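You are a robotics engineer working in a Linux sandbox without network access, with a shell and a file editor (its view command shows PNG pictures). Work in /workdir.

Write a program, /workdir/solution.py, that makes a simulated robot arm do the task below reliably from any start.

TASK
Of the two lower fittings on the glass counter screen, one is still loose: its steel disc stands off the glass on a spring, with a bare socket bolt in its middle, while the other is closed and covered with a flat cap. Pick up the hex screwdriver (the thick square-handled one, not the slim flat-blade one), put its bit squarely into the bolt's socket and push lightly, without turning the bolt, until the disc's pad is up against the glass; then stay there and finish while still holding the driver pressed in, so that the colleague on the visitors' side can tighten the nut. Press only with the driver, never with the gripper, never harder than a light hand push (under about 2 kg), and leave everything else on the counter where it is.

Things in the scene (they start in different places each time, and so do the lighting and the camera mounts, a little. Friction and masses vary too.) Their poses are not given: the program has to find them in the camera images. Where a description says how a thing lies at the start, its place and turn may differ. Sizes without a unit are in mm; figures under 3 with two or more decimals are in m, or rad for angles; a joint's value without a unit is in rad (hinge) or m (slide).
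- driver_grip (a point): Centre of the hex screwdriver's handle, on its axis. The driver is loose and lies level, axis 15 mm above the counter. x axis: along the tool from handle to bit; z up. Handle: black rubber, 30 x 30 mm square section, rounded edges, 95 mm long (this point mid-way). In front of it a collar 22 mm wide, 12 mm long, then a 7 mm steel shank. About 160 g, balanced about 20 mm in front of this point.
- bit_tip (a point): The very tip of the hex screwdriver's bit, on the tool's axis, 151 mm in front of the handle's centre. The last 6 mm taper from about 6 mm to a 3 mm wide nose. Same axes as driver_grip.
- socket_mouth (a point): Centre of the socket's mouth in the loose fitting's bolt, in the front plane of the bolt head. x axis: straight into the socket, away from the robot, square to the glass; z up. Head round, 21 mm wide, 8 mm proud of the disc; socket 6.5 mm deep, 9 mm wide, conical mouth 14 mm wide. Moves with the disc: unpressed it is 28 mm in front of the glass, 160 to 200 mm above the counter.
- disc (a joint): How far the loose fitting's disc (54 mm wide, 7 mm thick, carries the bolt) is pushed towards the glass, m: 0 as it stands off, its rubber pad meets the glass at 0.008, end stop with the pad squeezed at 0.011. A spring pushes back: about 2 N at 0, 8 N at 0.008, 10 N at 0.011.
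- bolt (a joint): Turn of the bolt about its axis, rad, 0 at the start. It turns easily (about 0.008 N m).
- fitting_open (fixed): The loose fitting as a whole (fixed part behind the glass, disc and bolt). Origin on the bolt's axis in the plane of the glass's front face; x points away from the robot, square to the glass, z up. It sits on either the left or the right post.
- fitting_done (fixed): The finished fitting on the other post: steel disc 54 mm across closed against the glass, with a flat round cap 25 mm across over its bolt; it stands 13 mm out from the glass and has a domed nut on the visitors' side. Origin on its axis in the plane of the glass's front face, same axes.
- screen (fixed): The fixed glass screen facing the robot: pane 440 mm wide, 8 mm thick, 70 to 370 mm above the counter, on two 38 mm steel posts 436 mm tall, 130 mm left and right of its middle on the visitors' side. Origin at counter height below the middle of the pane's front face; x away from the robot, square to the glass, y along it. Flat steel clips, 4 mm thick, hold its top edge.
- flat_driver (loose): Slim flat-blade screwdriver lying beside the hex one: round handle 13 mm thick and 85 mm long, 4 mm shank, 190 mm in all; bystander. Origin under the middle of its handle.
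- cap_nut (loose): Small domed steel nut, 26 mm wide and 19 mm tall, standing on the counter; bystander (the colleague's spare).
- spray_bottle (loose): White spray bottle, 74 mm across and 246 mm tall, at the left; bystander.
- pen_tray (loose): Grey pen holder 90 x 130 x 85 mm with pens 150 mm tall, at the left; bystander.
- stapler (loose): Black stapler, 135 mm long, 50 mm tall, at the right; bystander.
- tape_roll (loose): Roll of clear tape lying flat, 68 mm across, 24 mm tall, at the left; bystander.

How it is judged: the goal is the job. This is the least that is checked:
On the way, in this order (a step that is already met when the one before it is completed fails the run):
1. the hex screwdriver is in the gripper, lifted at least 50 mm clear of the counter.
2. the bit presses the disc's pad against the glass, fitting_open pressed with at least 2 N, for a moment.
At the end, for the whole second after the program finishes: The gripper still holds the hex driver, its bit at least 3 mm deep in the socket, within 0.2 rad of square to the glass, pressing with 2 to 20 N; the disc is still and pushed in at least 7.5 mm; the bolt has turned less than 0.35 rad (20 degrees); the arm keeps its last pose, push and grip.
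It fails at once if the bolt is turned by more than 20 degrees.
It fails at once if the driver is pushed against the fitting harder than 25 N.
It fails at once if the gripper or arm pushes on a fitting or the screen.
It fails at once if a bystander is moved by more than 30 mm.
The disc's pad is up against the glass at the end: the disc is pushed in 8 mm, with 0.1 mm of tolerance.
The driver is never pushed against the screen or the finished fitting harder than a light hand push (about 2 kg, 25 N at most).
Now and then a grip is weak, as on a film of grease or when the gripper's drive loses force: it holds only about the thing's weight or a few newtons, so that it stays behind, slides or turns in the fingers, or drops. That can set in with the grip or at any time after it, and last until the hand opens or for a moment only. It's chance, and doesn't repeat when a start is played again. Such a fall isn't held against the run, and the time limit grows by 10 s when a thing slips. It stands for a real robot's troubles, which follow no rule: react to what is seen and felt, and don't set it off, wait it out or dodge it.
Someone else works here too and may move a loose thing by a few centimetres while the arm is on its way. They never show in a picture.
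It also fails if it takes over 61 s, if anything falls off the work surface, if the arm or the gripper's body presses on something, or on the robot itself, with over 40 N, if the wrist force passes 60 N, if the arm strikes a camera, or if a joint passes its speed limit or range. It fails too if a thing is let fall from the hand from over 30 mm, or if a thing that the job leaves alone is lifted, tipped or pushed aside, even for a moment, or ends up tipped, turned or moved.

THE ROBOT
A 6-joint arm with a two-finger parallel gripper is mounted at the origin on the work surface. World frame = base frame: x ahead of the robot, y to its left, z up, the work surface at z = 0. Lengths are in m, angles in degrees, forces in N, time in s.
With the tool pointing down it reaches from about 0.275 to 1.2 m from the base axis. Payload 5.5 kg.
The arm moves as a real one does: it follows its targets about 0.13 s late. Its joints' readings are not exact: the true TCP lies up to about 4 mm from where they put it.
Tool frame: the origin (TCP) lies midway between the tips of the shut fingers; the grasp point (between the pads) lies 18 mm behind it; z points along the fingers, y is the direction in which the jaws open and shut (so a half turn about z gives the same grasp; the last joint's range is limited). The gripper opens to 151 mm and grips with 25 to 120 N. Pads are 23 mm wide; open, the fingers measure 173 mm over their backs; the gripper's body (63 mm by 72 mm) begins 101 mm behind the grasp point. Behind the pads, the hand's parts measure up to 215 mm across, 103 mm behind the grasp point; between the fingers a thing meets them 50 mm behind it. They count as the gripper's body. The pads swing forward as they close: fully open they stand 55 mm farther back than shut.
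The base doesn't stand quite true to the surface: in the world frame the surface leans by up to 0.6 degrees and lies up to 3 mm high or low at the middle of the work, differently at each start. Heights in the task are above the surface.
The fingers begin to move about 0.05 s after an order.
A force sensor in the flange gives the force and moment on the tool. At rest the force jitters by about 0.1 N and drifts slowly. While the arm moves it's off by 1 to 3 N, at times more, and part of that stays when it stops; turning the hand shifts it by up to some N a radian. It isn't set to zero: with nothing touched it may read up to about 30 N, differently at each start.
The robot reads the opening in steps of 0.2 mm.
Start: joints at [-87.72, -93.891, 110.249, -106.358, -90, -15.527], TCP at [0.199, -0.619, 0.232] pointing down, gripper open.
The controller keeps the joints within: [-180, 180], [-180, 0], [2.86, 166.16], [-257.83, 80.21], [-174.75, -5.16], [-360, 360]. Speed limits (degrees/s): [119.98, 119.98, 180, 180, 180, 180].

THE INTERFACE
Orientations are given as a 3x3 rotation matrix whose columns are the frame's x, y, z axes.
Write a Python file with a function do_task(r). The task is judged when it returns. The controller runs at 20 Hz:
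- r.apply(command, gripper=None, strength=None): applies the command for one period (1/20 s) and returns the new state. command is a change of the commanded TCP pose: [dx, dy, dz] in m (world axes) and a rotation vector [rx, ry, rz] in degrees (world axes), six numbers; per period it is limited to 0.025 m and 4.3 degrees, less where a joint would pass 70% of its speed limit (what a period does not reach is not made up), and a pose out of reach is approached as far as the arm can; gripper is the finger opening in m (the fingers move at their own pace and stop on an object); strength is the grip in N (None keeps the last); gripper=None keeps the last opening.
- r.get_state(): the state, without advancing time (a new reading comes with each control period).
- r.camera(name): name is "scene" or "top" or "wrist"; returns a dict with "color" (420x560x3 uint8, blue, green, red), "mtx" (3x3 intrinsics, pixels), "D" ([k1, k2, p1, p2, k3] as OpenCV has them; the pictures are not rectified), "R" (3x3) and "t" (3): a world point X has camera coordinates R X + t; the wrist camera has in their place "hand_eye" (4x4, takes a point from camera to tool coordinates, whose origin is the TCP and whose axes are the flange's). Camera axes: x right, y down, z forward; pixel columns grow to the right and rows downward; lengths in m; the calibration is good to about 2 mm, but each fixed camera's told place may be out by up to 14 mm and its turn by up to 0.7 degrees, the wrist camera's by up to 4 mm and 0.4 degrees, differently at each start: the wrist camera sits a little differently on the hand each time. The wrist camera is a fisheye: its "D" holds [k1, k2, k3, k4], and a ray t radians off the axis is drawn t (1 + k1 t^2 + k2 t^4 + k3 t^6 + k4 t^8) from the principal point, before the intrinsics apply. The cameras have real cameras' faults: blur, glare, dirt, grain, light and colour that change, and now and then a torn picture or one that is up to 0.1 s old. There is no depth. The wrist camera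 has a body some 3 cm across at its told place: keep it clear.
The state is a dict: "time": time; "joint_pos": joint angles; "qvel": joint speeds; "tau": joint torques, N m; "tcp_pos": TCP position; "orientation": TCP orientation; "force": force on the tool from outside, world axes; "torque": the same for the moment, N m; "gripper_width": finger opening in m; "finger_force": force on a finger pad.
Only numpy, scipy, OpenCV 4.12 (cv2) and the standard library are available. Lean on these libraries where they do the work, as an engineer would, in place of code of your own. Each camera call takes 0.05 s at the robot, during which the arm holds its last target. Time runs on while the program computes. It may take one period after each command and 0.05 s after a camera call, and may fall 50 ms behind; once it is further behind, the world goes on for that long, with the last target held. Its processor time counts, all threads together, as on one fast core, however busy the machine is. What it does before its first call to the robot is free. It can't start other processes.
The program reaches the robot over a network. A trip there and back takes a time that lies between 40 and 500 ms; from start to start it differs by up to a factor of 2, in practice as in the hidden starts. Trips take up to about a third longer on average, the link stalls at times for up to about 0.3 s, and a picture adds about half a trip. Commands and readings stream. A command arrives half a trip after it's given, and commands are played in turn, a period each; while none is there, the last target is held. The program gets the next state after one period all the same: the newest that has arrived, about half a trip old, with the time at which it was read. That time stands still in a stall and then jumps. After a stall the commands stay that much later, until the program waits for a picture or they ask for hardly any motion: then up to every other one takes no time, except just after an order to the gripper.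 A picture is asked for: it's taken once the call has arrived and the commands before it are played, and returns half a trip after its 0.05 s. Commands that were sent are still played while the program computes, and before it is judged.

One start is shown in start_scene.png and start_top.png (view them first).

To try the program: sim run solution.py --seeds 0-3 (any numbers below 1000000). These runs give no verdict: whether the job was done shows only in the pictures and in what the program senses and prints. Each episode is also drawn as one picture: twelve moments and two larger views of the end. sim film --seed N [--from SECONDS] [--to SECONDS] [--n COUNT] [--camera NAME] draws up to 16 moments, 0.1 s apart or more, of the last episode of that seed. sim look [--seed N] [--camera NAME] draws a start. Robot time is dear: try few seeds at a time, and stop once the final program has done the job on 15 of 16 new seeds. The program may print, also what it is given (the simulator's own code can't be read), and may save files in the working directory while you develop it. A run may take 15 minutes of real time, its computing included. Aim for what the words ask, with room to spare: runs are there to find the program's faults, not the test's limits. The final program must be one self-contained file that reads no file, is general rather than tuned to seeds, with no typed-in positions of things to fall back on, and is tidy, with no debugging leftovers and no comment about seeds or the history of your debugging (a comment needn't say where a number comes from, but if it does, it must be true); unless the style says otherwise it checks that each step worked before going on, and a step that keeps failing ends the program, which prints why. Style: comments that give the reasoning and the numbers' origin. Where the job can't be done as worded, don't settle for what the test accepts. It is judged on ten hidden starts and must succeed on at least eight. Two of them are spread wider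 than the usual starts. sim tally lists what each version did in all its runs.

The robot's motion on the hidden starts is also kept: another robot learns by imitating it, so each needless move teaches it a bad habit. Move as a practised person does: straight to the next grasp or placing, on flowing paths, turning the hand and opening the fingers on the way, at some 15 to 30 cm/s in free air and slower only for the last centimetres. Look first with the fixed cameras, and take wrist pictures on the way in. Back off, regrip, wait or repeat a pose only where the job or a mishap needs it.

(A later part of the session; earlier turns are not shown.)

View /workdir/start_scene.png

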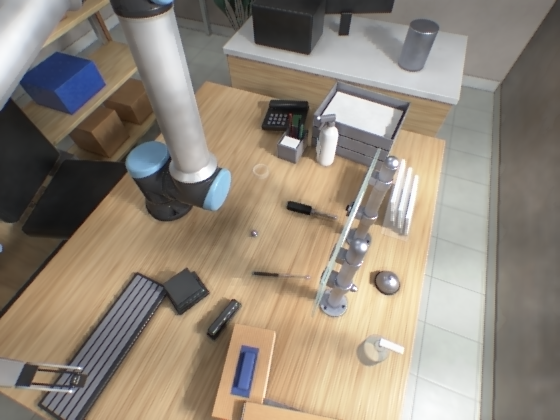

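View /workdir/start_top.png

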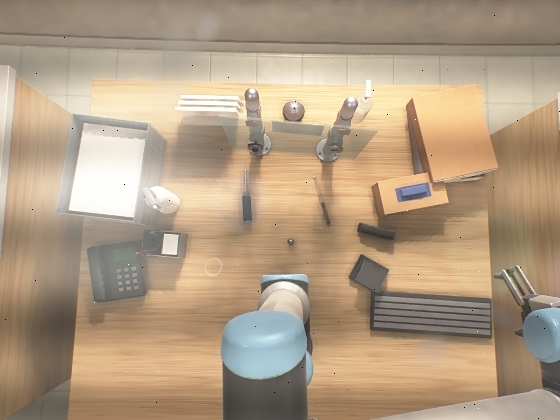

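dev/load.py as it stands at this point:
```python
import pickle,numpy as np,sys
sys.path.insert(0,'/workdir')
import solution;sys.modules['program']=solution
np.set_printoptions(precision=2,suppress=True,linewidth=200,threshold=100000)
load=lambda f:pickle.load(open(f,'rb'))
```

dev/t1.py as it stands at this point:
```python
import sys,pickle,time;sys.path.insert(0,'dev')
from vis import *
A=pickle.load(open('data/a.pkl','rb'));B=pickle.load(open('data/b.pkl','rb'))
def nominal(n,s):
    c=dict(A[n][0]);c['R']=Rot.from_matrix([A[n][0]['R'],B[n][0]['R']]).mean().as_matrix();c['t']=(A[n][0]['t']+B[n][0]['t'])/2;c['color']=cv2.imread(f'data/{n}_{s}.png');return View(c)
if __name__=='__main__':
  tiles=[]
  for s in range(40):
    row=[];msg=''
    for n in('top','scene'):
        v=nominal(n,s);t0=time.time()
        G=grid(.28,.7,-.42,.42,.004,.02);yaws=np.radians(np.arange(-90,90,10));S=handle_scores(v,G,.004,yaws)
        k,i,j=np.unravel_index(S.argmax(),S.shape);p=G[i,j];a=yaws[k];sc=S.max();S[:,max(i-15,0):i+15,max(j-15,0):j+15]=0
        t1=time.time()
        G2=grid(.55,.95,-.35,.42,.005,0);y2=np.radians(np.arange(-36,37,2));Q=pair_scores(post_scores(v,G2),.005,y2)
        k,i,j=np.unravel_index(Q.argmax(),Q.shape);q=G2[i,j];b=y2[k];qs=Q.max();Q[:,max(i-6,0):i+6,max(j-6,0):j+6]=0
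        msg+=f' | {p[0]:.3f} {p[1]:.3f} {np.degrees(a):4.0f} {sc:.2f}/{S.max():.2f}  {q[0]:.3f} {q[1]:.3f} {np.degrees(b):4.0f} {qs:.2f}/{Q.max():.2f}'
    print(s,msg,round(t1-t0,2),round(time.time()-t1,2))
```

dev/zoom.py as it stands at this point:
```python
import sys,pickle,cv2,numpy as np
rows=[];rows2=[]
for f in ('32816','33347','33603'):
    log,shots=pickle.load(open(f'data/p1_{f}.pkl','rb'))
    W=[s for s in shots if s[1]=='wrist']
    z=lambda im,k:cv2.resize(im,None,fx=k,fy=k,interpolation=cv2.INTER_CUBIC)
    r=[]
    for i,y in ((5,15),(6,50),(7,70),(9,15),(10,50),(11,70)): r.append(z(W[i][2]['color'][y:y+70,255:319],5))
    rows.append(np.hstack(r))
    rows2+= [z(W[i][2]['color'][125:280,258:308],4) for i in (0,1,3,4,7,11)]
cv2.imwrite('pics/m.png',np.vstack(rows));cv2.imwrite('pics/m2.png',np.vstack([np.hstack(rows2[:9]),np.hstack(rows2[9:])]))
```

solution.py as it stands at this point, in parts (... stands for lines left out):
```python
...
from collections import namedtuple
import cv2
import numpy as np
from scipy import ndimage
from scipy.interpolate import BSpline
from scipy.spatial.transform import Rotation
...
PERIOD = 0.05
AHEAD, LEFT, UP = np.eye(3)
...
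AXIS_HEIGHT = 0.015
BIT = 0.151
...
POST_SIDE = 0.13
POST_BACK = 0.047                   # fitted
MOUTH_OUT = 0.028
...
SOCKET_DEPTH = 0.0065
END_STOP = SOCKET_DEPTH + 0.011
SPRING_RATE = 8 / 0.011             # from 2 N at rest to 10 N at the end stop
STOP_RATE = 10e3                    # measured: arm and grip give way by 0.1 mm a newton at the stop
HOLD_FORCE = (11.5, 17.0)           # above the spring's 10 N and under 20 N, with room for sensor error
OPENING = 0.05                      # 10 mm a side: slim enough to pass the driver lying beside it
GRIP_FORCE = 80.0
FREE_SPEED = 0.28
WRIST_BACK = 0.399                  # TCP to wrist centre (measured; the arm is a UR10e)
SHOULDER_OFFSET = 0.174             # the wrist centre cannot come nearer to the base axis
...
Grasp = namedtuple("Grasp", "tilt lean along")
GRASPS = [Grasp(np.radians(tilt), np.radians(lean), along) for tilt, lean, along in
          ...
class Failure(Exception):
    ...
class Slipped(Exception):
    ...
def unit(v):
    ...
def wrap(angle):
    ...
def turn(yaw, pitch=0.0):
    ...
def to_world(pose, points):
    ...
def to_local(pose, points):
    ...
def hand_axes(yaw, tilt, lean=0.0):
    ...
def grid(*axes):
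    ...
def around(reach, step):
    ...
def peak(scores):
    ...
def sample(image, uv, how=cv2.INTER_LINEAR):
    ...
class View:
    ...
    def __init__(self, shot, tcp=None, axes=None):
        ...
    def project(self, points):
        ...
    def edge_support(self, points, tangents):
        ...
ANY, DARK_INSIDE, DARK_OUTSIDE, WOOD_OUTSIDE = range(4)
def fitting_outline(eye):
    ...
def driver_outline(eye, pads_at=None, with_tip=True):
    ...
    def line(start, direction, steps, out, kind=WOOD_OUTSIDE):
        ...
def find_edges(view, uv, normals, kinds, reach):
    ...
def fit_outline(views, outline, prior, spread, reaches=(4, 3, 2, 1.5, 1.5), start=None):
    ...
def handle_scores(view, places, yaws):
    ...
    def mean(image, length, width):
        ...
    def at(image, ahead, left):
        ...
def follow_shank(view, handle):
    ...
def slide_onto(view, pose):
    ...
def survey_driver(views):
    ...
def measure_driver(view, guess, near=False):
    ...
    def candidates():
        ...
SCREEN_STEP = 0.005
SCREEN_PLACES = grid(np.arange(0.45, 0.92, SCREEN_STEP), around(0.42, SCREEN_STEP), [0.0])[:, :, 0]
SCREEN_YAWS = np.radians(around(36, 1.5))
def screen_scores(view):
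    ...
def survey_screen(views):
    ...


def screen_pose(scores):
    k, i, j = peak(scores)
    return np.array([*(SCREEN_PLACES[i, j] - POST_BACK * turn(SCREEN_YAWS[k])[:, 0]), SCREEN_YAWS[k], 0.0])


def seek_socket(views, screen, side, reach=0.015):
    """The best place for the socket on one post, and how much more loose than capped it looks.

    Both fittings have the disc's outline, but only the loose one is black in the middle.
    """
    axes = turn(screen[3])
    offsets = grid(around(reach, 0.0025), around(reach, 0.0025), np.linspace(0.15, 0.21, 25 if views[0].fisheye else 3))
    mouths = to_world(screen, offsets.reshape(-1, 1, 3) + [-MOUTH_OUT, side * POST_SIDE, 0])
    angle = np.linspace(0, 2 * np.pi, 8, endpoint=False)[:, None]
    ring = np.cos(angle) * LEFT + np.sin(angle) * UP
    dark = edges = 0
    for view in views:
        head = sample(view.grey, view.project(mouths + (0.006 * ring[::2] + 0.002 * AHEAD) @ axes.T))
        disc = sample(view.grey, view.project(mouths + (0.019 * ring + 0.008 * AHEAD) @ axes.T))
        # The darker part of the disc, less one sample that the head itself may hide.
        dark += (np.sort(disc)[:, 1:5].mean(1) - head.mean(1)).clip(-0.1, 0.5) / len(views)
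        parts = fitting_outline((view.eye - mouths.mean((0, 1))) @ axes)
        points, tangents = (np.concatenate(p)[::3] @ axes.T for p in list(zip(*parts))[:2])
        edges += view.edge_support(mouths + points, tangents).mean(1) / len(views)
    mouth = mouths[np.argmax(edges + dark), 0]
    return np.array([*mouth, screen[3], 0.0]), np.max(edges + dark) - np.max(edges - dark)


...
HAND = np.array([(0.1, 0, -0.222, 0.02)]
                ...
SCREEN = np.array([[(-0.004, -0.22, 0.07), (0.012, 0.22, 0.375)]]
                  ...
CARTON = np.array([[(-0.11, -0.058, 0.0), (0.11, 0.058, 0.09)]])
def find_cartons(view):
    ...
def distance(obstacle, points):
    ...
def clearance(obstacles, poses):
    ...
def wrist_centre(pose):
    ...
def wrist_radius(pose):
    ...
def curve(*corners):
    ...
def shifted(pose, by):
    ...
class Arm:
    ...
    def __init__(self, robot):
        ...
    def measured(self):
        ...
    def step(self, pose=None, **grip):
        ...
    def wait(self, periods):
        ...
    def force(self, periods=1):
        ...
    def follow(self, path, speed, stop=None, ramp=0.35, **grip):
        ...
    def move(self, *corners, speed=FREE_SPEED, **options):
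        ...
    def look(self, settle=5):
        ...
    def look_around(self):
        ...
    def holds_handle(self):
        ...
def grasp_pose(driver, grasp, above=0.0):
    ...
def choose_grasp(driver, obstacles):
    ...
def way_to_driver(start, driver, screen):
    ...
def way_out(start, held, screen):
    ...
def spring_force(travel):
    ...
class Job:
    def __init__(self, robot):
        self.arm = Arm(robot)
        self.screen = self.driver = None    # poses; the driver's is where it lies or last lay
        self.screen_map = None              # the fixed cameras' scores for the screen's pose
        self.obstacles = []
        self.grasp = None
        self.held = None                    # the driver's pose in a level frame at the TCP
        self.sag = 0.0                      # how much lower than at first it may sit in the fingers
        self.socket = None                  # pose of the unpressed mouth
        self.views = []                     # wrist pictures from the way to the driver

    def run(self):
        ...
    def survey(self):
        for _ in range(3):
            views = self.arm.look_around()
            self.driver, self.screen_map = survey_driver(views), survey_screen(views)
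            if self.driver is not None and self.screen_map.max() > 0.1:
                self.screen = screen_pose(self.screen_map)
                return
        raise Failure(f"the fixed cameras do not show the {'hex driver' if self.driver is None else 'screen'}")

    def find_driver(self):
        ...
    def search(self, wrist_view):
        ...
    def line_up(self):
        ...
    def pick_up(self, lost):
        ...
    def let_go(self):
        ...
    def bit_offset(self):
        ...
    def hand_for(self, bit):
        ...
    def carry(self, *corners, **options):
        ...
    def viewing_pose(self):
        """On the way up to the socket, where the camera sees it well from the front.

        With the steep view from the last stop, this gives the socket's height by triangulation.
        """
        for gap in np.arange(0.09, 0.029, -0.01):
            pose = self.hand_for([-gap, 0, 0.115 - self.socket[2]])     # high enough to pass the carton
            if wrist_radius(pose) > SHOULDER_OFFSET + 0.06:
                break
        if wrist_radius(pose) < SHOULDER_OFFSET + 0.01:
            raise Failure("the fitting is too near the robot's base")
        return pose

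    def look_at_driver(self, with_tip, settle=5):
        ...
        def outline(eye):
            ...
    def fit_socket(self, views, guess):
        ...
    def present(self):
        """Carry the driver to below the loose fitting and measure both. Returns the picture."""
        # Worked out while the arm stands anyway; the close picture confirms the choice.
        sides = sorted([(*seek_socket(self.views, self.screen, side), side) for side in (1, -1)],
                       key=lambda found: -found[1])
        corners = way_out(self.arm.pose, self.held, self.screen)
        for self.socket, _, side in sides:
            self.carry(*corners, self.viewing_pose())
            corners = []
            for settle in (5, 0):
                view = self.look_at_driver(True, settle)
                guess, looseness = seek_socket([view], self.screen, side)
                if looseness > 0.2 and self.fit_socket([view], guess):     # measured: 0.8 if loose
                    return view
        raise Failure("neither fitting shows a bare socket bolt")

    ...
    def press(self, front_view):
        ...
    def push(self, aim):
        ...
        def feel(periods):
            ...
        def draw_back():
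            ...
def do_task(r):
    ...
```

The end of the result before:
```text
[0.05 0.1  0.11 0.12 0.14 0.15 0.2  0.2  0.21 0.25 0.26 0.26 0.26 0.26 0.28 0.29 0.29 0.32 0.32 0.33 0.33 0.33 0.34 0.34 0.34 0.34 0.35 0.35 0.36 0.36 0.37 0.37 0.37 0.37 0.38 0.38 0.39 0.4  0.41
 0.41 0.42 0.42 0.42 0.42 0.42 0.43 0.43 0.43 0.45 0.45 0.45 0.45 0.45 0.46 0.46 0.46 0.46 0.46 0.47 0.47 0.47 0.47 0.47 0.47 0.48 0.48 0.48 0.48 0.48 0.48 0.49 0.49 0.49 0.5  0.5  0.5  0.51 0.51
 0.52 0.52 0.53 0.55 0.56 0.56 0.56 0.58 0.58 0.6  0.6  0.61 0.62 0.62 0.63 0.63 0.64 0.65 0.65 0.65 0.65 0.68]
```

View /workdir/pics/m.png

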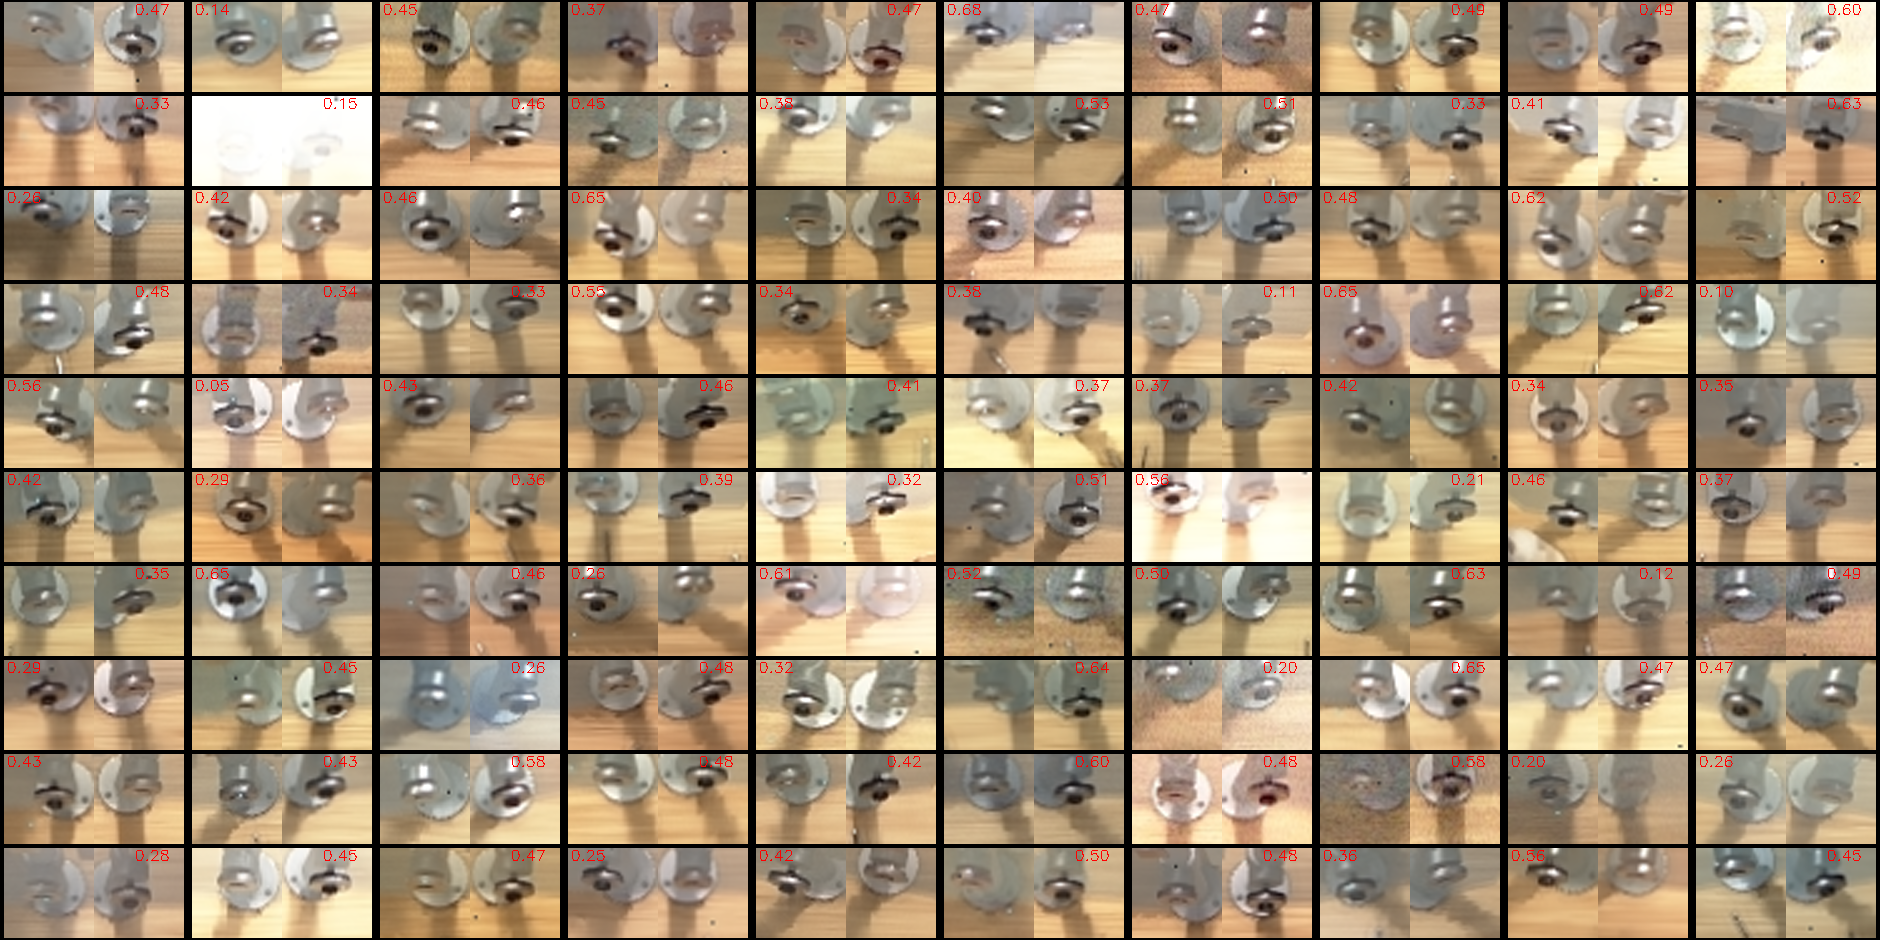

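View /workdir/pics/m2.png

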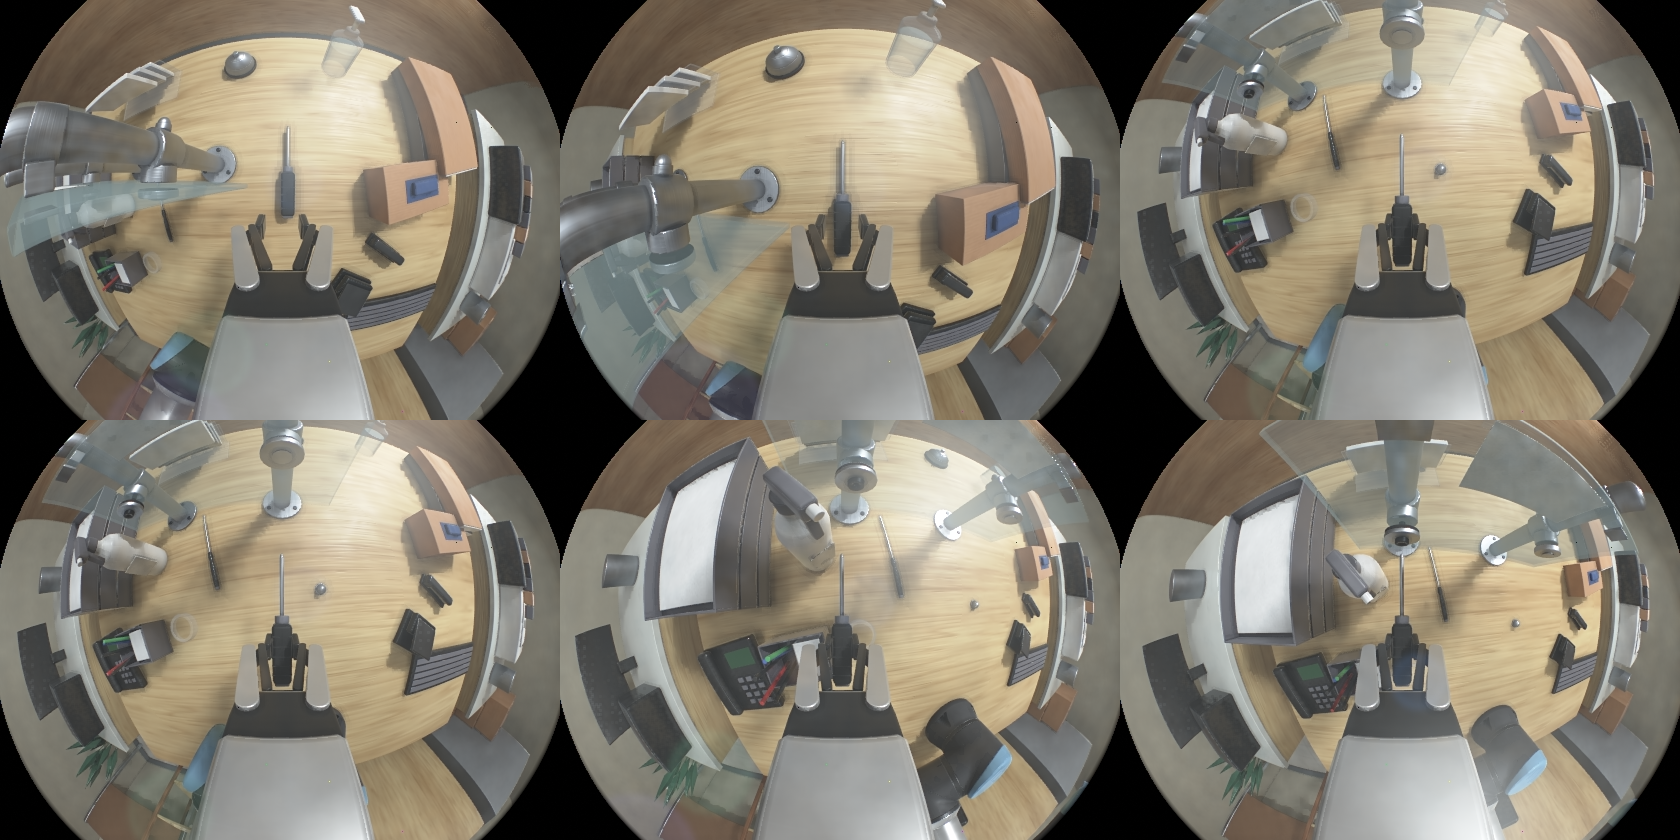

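```bash
cd /workdir; python3 - <<'E'
s=open('solution.py').read()
def rep(a,b,n=1):
    global s
    assert s.count(a)==n,(a,s.count(a));s=s.replace(a,b)
rep('''def seek_socket(views, screen, side, reach=0.015):''','''def seek_socket(views, screen, side):''')
rep('''    offsets = grid(around(reach, 0.0025), around(reach, 0.0025), np.linspace(0.15, 0.21, 25 if views[0].fisheye else 3))
''','''    # The top camera is told less well than the wrist camera, and hardly sees height.
    reach, heights = (0.0175, 25) if views[0].fisheye else (0.03, 3)
    offsets = grid(around(reach, 0.0025), around(reach, 0.0025), np.linspace(0.15, 0.21, heights))
''')
a=s.index("        # Worked out while the arm");b=s.index("            self.carry(*corners, self.viewing_pose())")
s=s[:a]+'''        # From beside the pane the wrist camera sees the fittings edge-on, so the top one has a say.
        fittings = []
        for side in (1, -1):
            socket, looseness = seek_socket(self.views, self.screen, side)
            fittings.append((looseness + seek_socket([self.top_view], self.screen, side)[1], side, socket))
        corners = way_out(self.arm.pose, self.held, self.screen)
        for _, side, self.socket in sorted(fittings, reverse=True):
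'''+s[b:]
rep("if looseness > 0.2 and self.fit_socket([view], guess):     # measured: 0.8 if loose","# Measured: 0.35 to 0.9 for the loose fitting, under 0.05 for the capped one.\n                if looseness > 0.15 and self.fit_socket([view], guess):")
rep("                self.screen = screen_pose(self.screen_map)\n","                self.screen, self.top_view = screen_pose(self.screen_map), views[0]\n")
rep("        self.views = []  ","        self.top_view = None\n        self.views = []  ")
open('solution.py','w').write(s)
E
cat > dev/t12.py <<'E'
from load import *
from solution import *
import t1,time,glob
def nom(n,s):
    v=t1.nominal(n,s);return View(dict(color=v.bgr,mtx=v.K,D=v.D,R=v.R,t=-v.R@v.eye))
L=[]
for s in range(100):
    v=nom('top',s);q=screen_pose(screen_scores(v));t=to_world(q,[-.028-.115,.13,.175]);L.append((t[1],s,q,v))
L.sort(key=lambda l:-l[0]);tiles=[]
for y,s,q,v in L[:18]:
    k=4;im=cv2.resize(v.shot['color'][130:260,120:240],None,fx=k,fy=k,interpolation=2)
    for x,z,col in((-.143,.175,(0,0,255)),(-.25,.11,(255,0,0))):
        p=np.r_[to_world(q,[x,.13,z]),q[3],np.radians(10),0]
        for c,r in zip(p[:3]+HAND[1:9,:3]@hand_axes(*p[3:]).T,HAND[1:9,3]):
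            u=(v.project(c)-[120,130])*k;cv2.circle(im,u.astype(int),int(r*340*k),col,1)
    cv2.putText(im,f'{s} {y:.3f}',(5,20),0,.7,(0,0,0),2);tiles.append(cv2.resize(im,None,fx=.66,fy=.66))
cv2.imwrite('pics/m.png',np.vstack([np.hstack(tiles[i:i+6]) for i in range(0,18,6)]))
E
python3 dev/t12.py
```

View /workdir/pics/m.png

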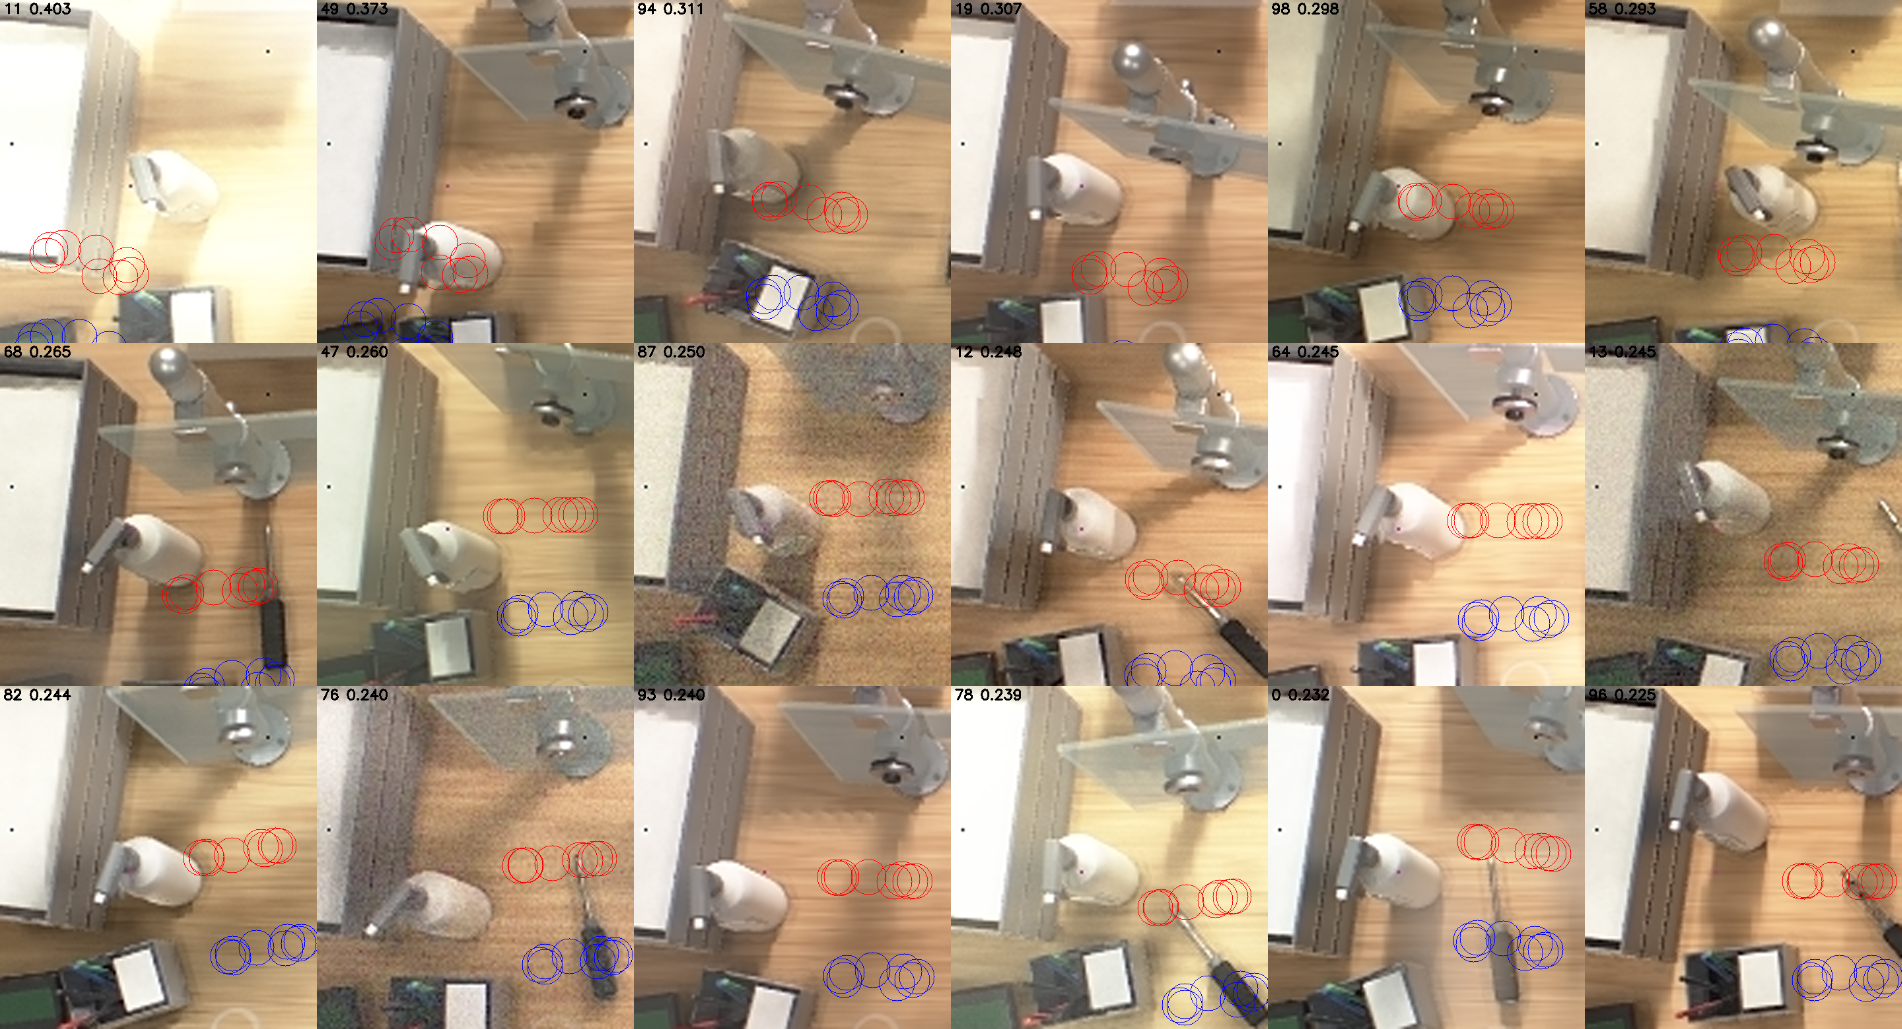

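```bash
cd /workdir; python3 - <<'E'
s=open('solution.py').read()
def rep(a,b,n=1):
    global s
    assert s.count(a)==n,(a,s.count(a));s=s.replace(a,b)
rep('''            pose = self.hand_for([-gap, 0, 0.115 - self.socket[2]])     # high enough to pass the carton
''','''            pose = self.hand_for([-gap, 0, 0.115 - self.socket[2]])     # high enough to pass the carton
            # The tall bystanders stand at the sides, so keep towards the middle while still low.
            pose[1] -= np.sign(pose[1]) * np.clip(abs(pose[1]) - 0.22, 0, 0.06)
''')
open('solution.py','w').write(s)
E
cat > dev/inj.py <<'E'
TAG='i'
# scenario picked from the top camera's told pose, so that it differs between starts
def scenario(job): return SCEN
OFFSET=lambda job: np.array(OFF)
_apply=Rec.apply
def apply(s,c,**k):
    st=s.log[-1][0] if s.log else None
    if st is not None and 'gripper' in k and k['gripper']>.04 and getattr(s,'weak',0): s.weak=0;s.spent=1
    if st is not None and not getattr(s,'spent',0) and not getattr(s,'weak',0) and st['finger_force']>15:
        if MODE=='weak' and st['tcp_pos'][2]>.15: k=dict(k,gripper=WID,strength=25);s.weak=1;print('weak at',st['time'])
        if MODE=='drop' and st['tcp_pos'][2]>ZD: k=dict(k,gripper=.036);s.weak=1;s.n=0;print('drop at',st['time'])
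    elif getattr(s,'weak',0) and MODE=='drop':
        s.n+=1
        if s.n==5:k=dict(k,gripper=0)
    return _apply(s,c,**k)
Rec.apply=apply
E
mk(){ (cat solution.py dev/rec.py dev/trace.py dev/inj.py; echo "$1") > dev/run.py; sim run dev/run.py --seeds $2 | grep -v "survey_\|screen_pose\|cartons\|seek_"; }
mk "OFF=[.003,-.003];MODE=''" 10; mk "OFF=[0,.0075];MODE=''" 12; mk "OFF=[0,0];MODE='weak';WID=.0299" 13;  mk "OFF=[0,0];MODE='drop';ZD=.05" 14
```

```text
seed 10: ran (15.11 s, 0.58 s of it while the program computed)
  peaks (forces smoothed over 0.04 s; joint_speed as a share of its limit): {'wrist_N': 15.16, 'joint_speed': 0.39}
  printed:
      fit_outline driv [430.7 130.7  16.1 344.3   0. ] d[0.2 1.  1.1 0.1 0. ] [1.]
      fit_outline driv [430.2 130.7  15.  343.6   1.8] d[-0.5 -0.1 -0.  -0.7  1.8] [1.]
      fit_outline outl [-17.9   1.6   7.    7.2  -4. ] d[ 0.3  1.6  1.2  7.2 -4. ] [0.98]
      fit_outline outl [-18.    1.6   6.7   7.1  -1.5] d[ 0.3  1.6  0.9  7.1 -1.5] [0.98]
      fit_outline fitt [ 592.7 -135.7  184.9 -140.2    2.3] d[ 3.6  0.3 -5.1 -9.3  2.3] [0.86]
      fit_outline outl [-18.2   1.6   5.9   7.   14.2] d[-0.2 -0.  -0.8 -0.1 15.7] [0.98]
      fit_outline fitt [ 592.7 -135.6  184.9 -141.1    5.8] d[  0.1   0.1   0.  -10.2   5.8] [0.86 0.96]
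    done: holding the disc against the glass with 14.5 N
      push t 10.3-13.7 end [ 14.2   3.   -3.7 -15.2  -1.1   3.7] max -15.2 contact 2.3
    /workdir/data/r_i_13930.pkl
seed 10 drawn, picture: /workdir/pics/film_16_10.png
1 run
seed 12: ran (21.41 s, 0.63 s of it while the program computed)
  peaks (forces smoothed over 0.04 s; joint_speed as a share of its limit): {'wrist_N': 13.42, 'joint_speed': 0.4}
  printed:
      fit_outline driv [248.1 126.7  28.  914.   -0. ] d[ 7.5 -3.9 13.  96.8 -0. ] [0.28]
      fit_outline driv [305.8  65.7  12.6 760.2  -0.1] d[  -8.9    0.4   -2.4 -124.8   -0.1] [0.33]
      fit_outline driv [377.8 194.5  17.1 800.4   0.6] d[ 0.5 -0.9  2.1  8.1  0.6] [1.]
      fit_outline driv [377.3 194.5  17.  792.    0.9] d[-0.5 -0.1  2.  -8.4  0.9] [0.99]
      fit_outline outl [-17.2  -0.    6.7  -0.8  11.9] d[ 1.  -0.   0.9 -0.8 11.9] [0.98]
      fit_outline outl [-17.3  -0.    6.2  -0.7   3.1] d[ 0.8 -0.   0.5 -0.7  3.1] [0.97]
      fit_outline fitt [ 535.5  -34.4  193.  -138.7   -1.1] d[-7.1  0.9  8.  18.4 -1.1] [0.91]
      fit_outline outl [-17.4  -0.1   5.9  -1.   19.7] d[-0.1 -0.  -0.3 -0.3 16.6] [0.98]
      fit_outline fitt [ 535.2  -34.1  193.3 -138.2   -1.3] d[-0.3  0.3  0.2 18.8 -1.3] [0.91 0.95]
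      push t 10.2-13.2 end [-6.3  1.1 10.1  0.1 -0.1 -0.9] max -4.8 contact 0.5
      fit_outline outl [-17.3  -0.    6.2  -1.2  18. ] d[ 0.   0.   0.  -0.5 14.9] [0.98]
      fit_outline fitt [ 535.2  -34.1  193.3 -138.6   -2. ] d[-0.1  0.   0.  18.5 -2. ] [0.91 0.95]
    done: holding the disc against the glass with 13.1 N
      push t 14.0-20.0 end [ 20.2   0.1  11.8 -13.2   0.9   4. ] max -13.2 contact 8.4
    /workdir/data/r_i_32348.pkl
seed 12 drawn, picture: /workdir/pics/film_17_12.png
1 run
seed 13: ran (34.11 s, 0.94 s of it while the program computed)
  peaks (forces smoothed over 0.04 s; joint_speed as a share of its limit): {'wrist_N': 13.66, 'joint_speed': 0.48}; upsets: ['driver was moved 32 mm at 3.4 s']
  printed:
      fit_outline driv [  309.8    90.9    11.5 -2948.5     0.4] d[-1.6 -0.9 -3.5  9.8  0.4] [0.19]
      fit_outline driv [365.7  15.6  14.1 537.9  -0.1] d[  -4.8    4.4   -0.9 -113.1   -0.1] [0.44]
      fit_outline driv [ 472.    93.7   15.2 1488.1    0.1] d[ 1.5  0.4  0.2 26.7  0.1] [0.28]
      fit_outline driv [  314.1    91.9    11.9 -2902.1     0.3] d[ 2.8 -0.1 -3.1 81.2  0.3] [0.23]
      fit_outline driv [365.8  15.1  13.4 550.1  -0.1] d[ -1.9   3.5  -1.6 -75.9  -0.1] [0.42]
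      fit_outline driv [ 472.4   92.1   12.5 1488.6    0. ] d[ 1.9 -1.3 -2.5 27.2  0. ] [0.41]
      fit_outline driv [443.4 102.1  16.5 601.8   0.2] d[ 0.5 -0.3  1.5  1.9  0.2] [1.]
      fit_outline driv [442.9 102.8  16.9 590.6   1. ] d[ -0.5   0.7   1.9 -11.2   1. ] [0.98]
    the driver left the fingers; taking it up afresh
      fit_outline driv [444.2 121.3  26.6 457.2   0.2] d[ 0.7 -0.9 11.6 46.7  0.2] [0.37]
      fit_outline driv [440.8 104.   16.  559.5  -0.4] d[ 1.2 -1.7  1.  31.3 -0.4] [0.83]
      fit_outline driv [441.2 104.6  16.3 555.4   0.8] d[ 1.6 -0.5  1.3 21.   0.8] [1.]
      fit_outline driv [441.  105.1  17.2 560.4   0.6] d[-0.2  0.5  2.2  4.9  0.6] [1.]
      fit_outline outl [-18.   -2.6   6.  -12.4  -3. ] d[  0.   -2.6   0.1 -12.4  -3. ] [0.98]
      fit_outline outl [-18.   -2.6   6.  -12.5  -0.9] d[  0.   -2.6   0.1 -12.5  -0.9] [0.98]
      fit_outline fitt [603.4 238.5 187.9 -96.6   2. ] d[ 2.4  1.1 -2.1  8.1  2. ] [0.93]
    weak at 15.7083
      fit_outline outl [-18.3  -2.5   5.8 -13.3   7.9] d[-0.3  0.  -0.2 -0.8  8.8] [0.98]
      fit_outline fitt [603.9 238.6 187.4 -96.2   3.7] d[ 0.5  0.1 -0.5  8.6  3.7] [0.93 0.95]
      fit_outline outl [-23.8  -2.6   4.  -12.2  10.3] d[-5.8  0.  -2.   0.3 11.2] [0.98]
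      fit_outline outl [-23.8  -2.6   3.9 -11.7  10.4] d[-5.8 -0.  -2.1  0.8 11.3] [0.98]
      push t 16.3-19.8 end [-14.7  -0.   -0.2  -0.8  -0.5  -0.3] max -6.8 contact 6.6
    the driver has moved in the fingers; taking it up afresh
      fit_outline driv [437.6  99.9  16.7 546.8   0.7] d[ -3.4  -5.2   1.7 -13.6   0.7] [1.]
      fit_outline outl [-17.6  -2.6   6.6 -11.5  -3.3] d[  0.4  -2.6   0.6 -11.5  -3.3] [0.98]
      fit_outline outl [-17.6  -2.6   6.4 -11.3  -1.1] d[  0.4  -2.6   0.5 -11.3  -1.1] [0.98]
      fit_outline fitt [603.4 238.4 187.8 -98.2   2.9] d[ 2.4  1.  -2.2  6.5  2.9] [0.93]
      fit_outline outl [-18.1  -2.7   4.7 -11.   14.3] d[-0.4 -0.1 -1.7  0.3 15.4] [0.98]
      fit_outline fitt [603.9 238.5 187.4 -99.    4.3] d[ 0.5  0.1 -0.5  5.7  4.3] [0.93 0.95]
    done: holding the disc against the glass with 13.2 N
      push t 28.4-32.7 end [ 18.   -0.1  -1.1 -13.7  -0.8   2.5] max -13.7 contact 6.4
    /workdir/data/r_i_51750.pkl
seed 13 drawn, picture: /workdir/pics/film_18_13.png
1 run
seed 14: ran (21.19 s, 0.8 s of it while the program computed)
  peaks (forces smoothed over 0.04 s; joint_speed as a share of its limit): {'wrist_N': 13.88, 'joint_speed': 0.5}
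  printed:
      fit_outline driv [ 420.2  131.8   16.4 -319.9    0.4] d[ 1.3 -0.1  1.4  4.4  0.4] [1.]
      fit_outline driv [ 420.2  132.    16.1 -323.7   -0.4] d[ 0.1  0.2  1.1 -3.8 -0.4] [1.]
    drop at 7.3083
      fit_outline outl [-18.3  -2.9   9.5 -39.2   4. ] d[ -0.1  -2.9   3.8 -39.2   4. ] [0.07]
      fit_outline outl [-19.7   6.8   7.1 -40.   -1.2] d[ -1.6   6.8   1.3 -40.   -1.2] [0.13]
    the driver has moved in the fingers; taking it up afresh
      fit_outline driv [416.3 -27.6  14.6 430.9   0. ] d[ 0.5 -2.3 -0.4 33.5  0. ] [0.99]
      fit_outline driv [416.5 -27.9  16.  427.4  -0.4] d[ 1.3 -1.1  1.  21.5 -0.4] [1.]
      fit_outline driv [416.5 -27.8  14.8 426.2   0.7] d[-0.   0.1 -0.2 -1.2  0.7] [0.95]
      fit_outline outl [-17.7  -1.2   7.1  -0.6   2.2] d[ 0.4 -1.2  1.3 -0.6  2.2] [0.98]
      fit_outline outl [-17.8  -1.2   6.7  -0.6   0.3] d[ 0.3 -1.2  0.9 -0.6  0.3] [0.98]
      fit_outline fitt [ 638.8   59.1  172.5 -143.3    1.1] d[-12.3   0.5  12.5  13.8   1.1] [0.84]
      fit_outline outl [-17.9  -1.2   6.7  -1.5   6.7] d[-0.1  0.   0.  -0.9  6.4] [0.94]
      fit_outline fitt [ 638.1   59.3  173.2 -140.6   -1.9] d[-0.8  0.2  0.7 16.5 -1.9] [0.84 0.94]
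    done: holding the disc against the glass with 13.5 N
      push t 15.3-19.8 end [ 18.1   0.1  -1.2 -14.5   0.1   1.7] max -14.5 contact 6.5
    /workdir/data/r_i_21627.pkl
seed 14 drawn, picture: /workdir/pics/film_19_14.png
1 run
```

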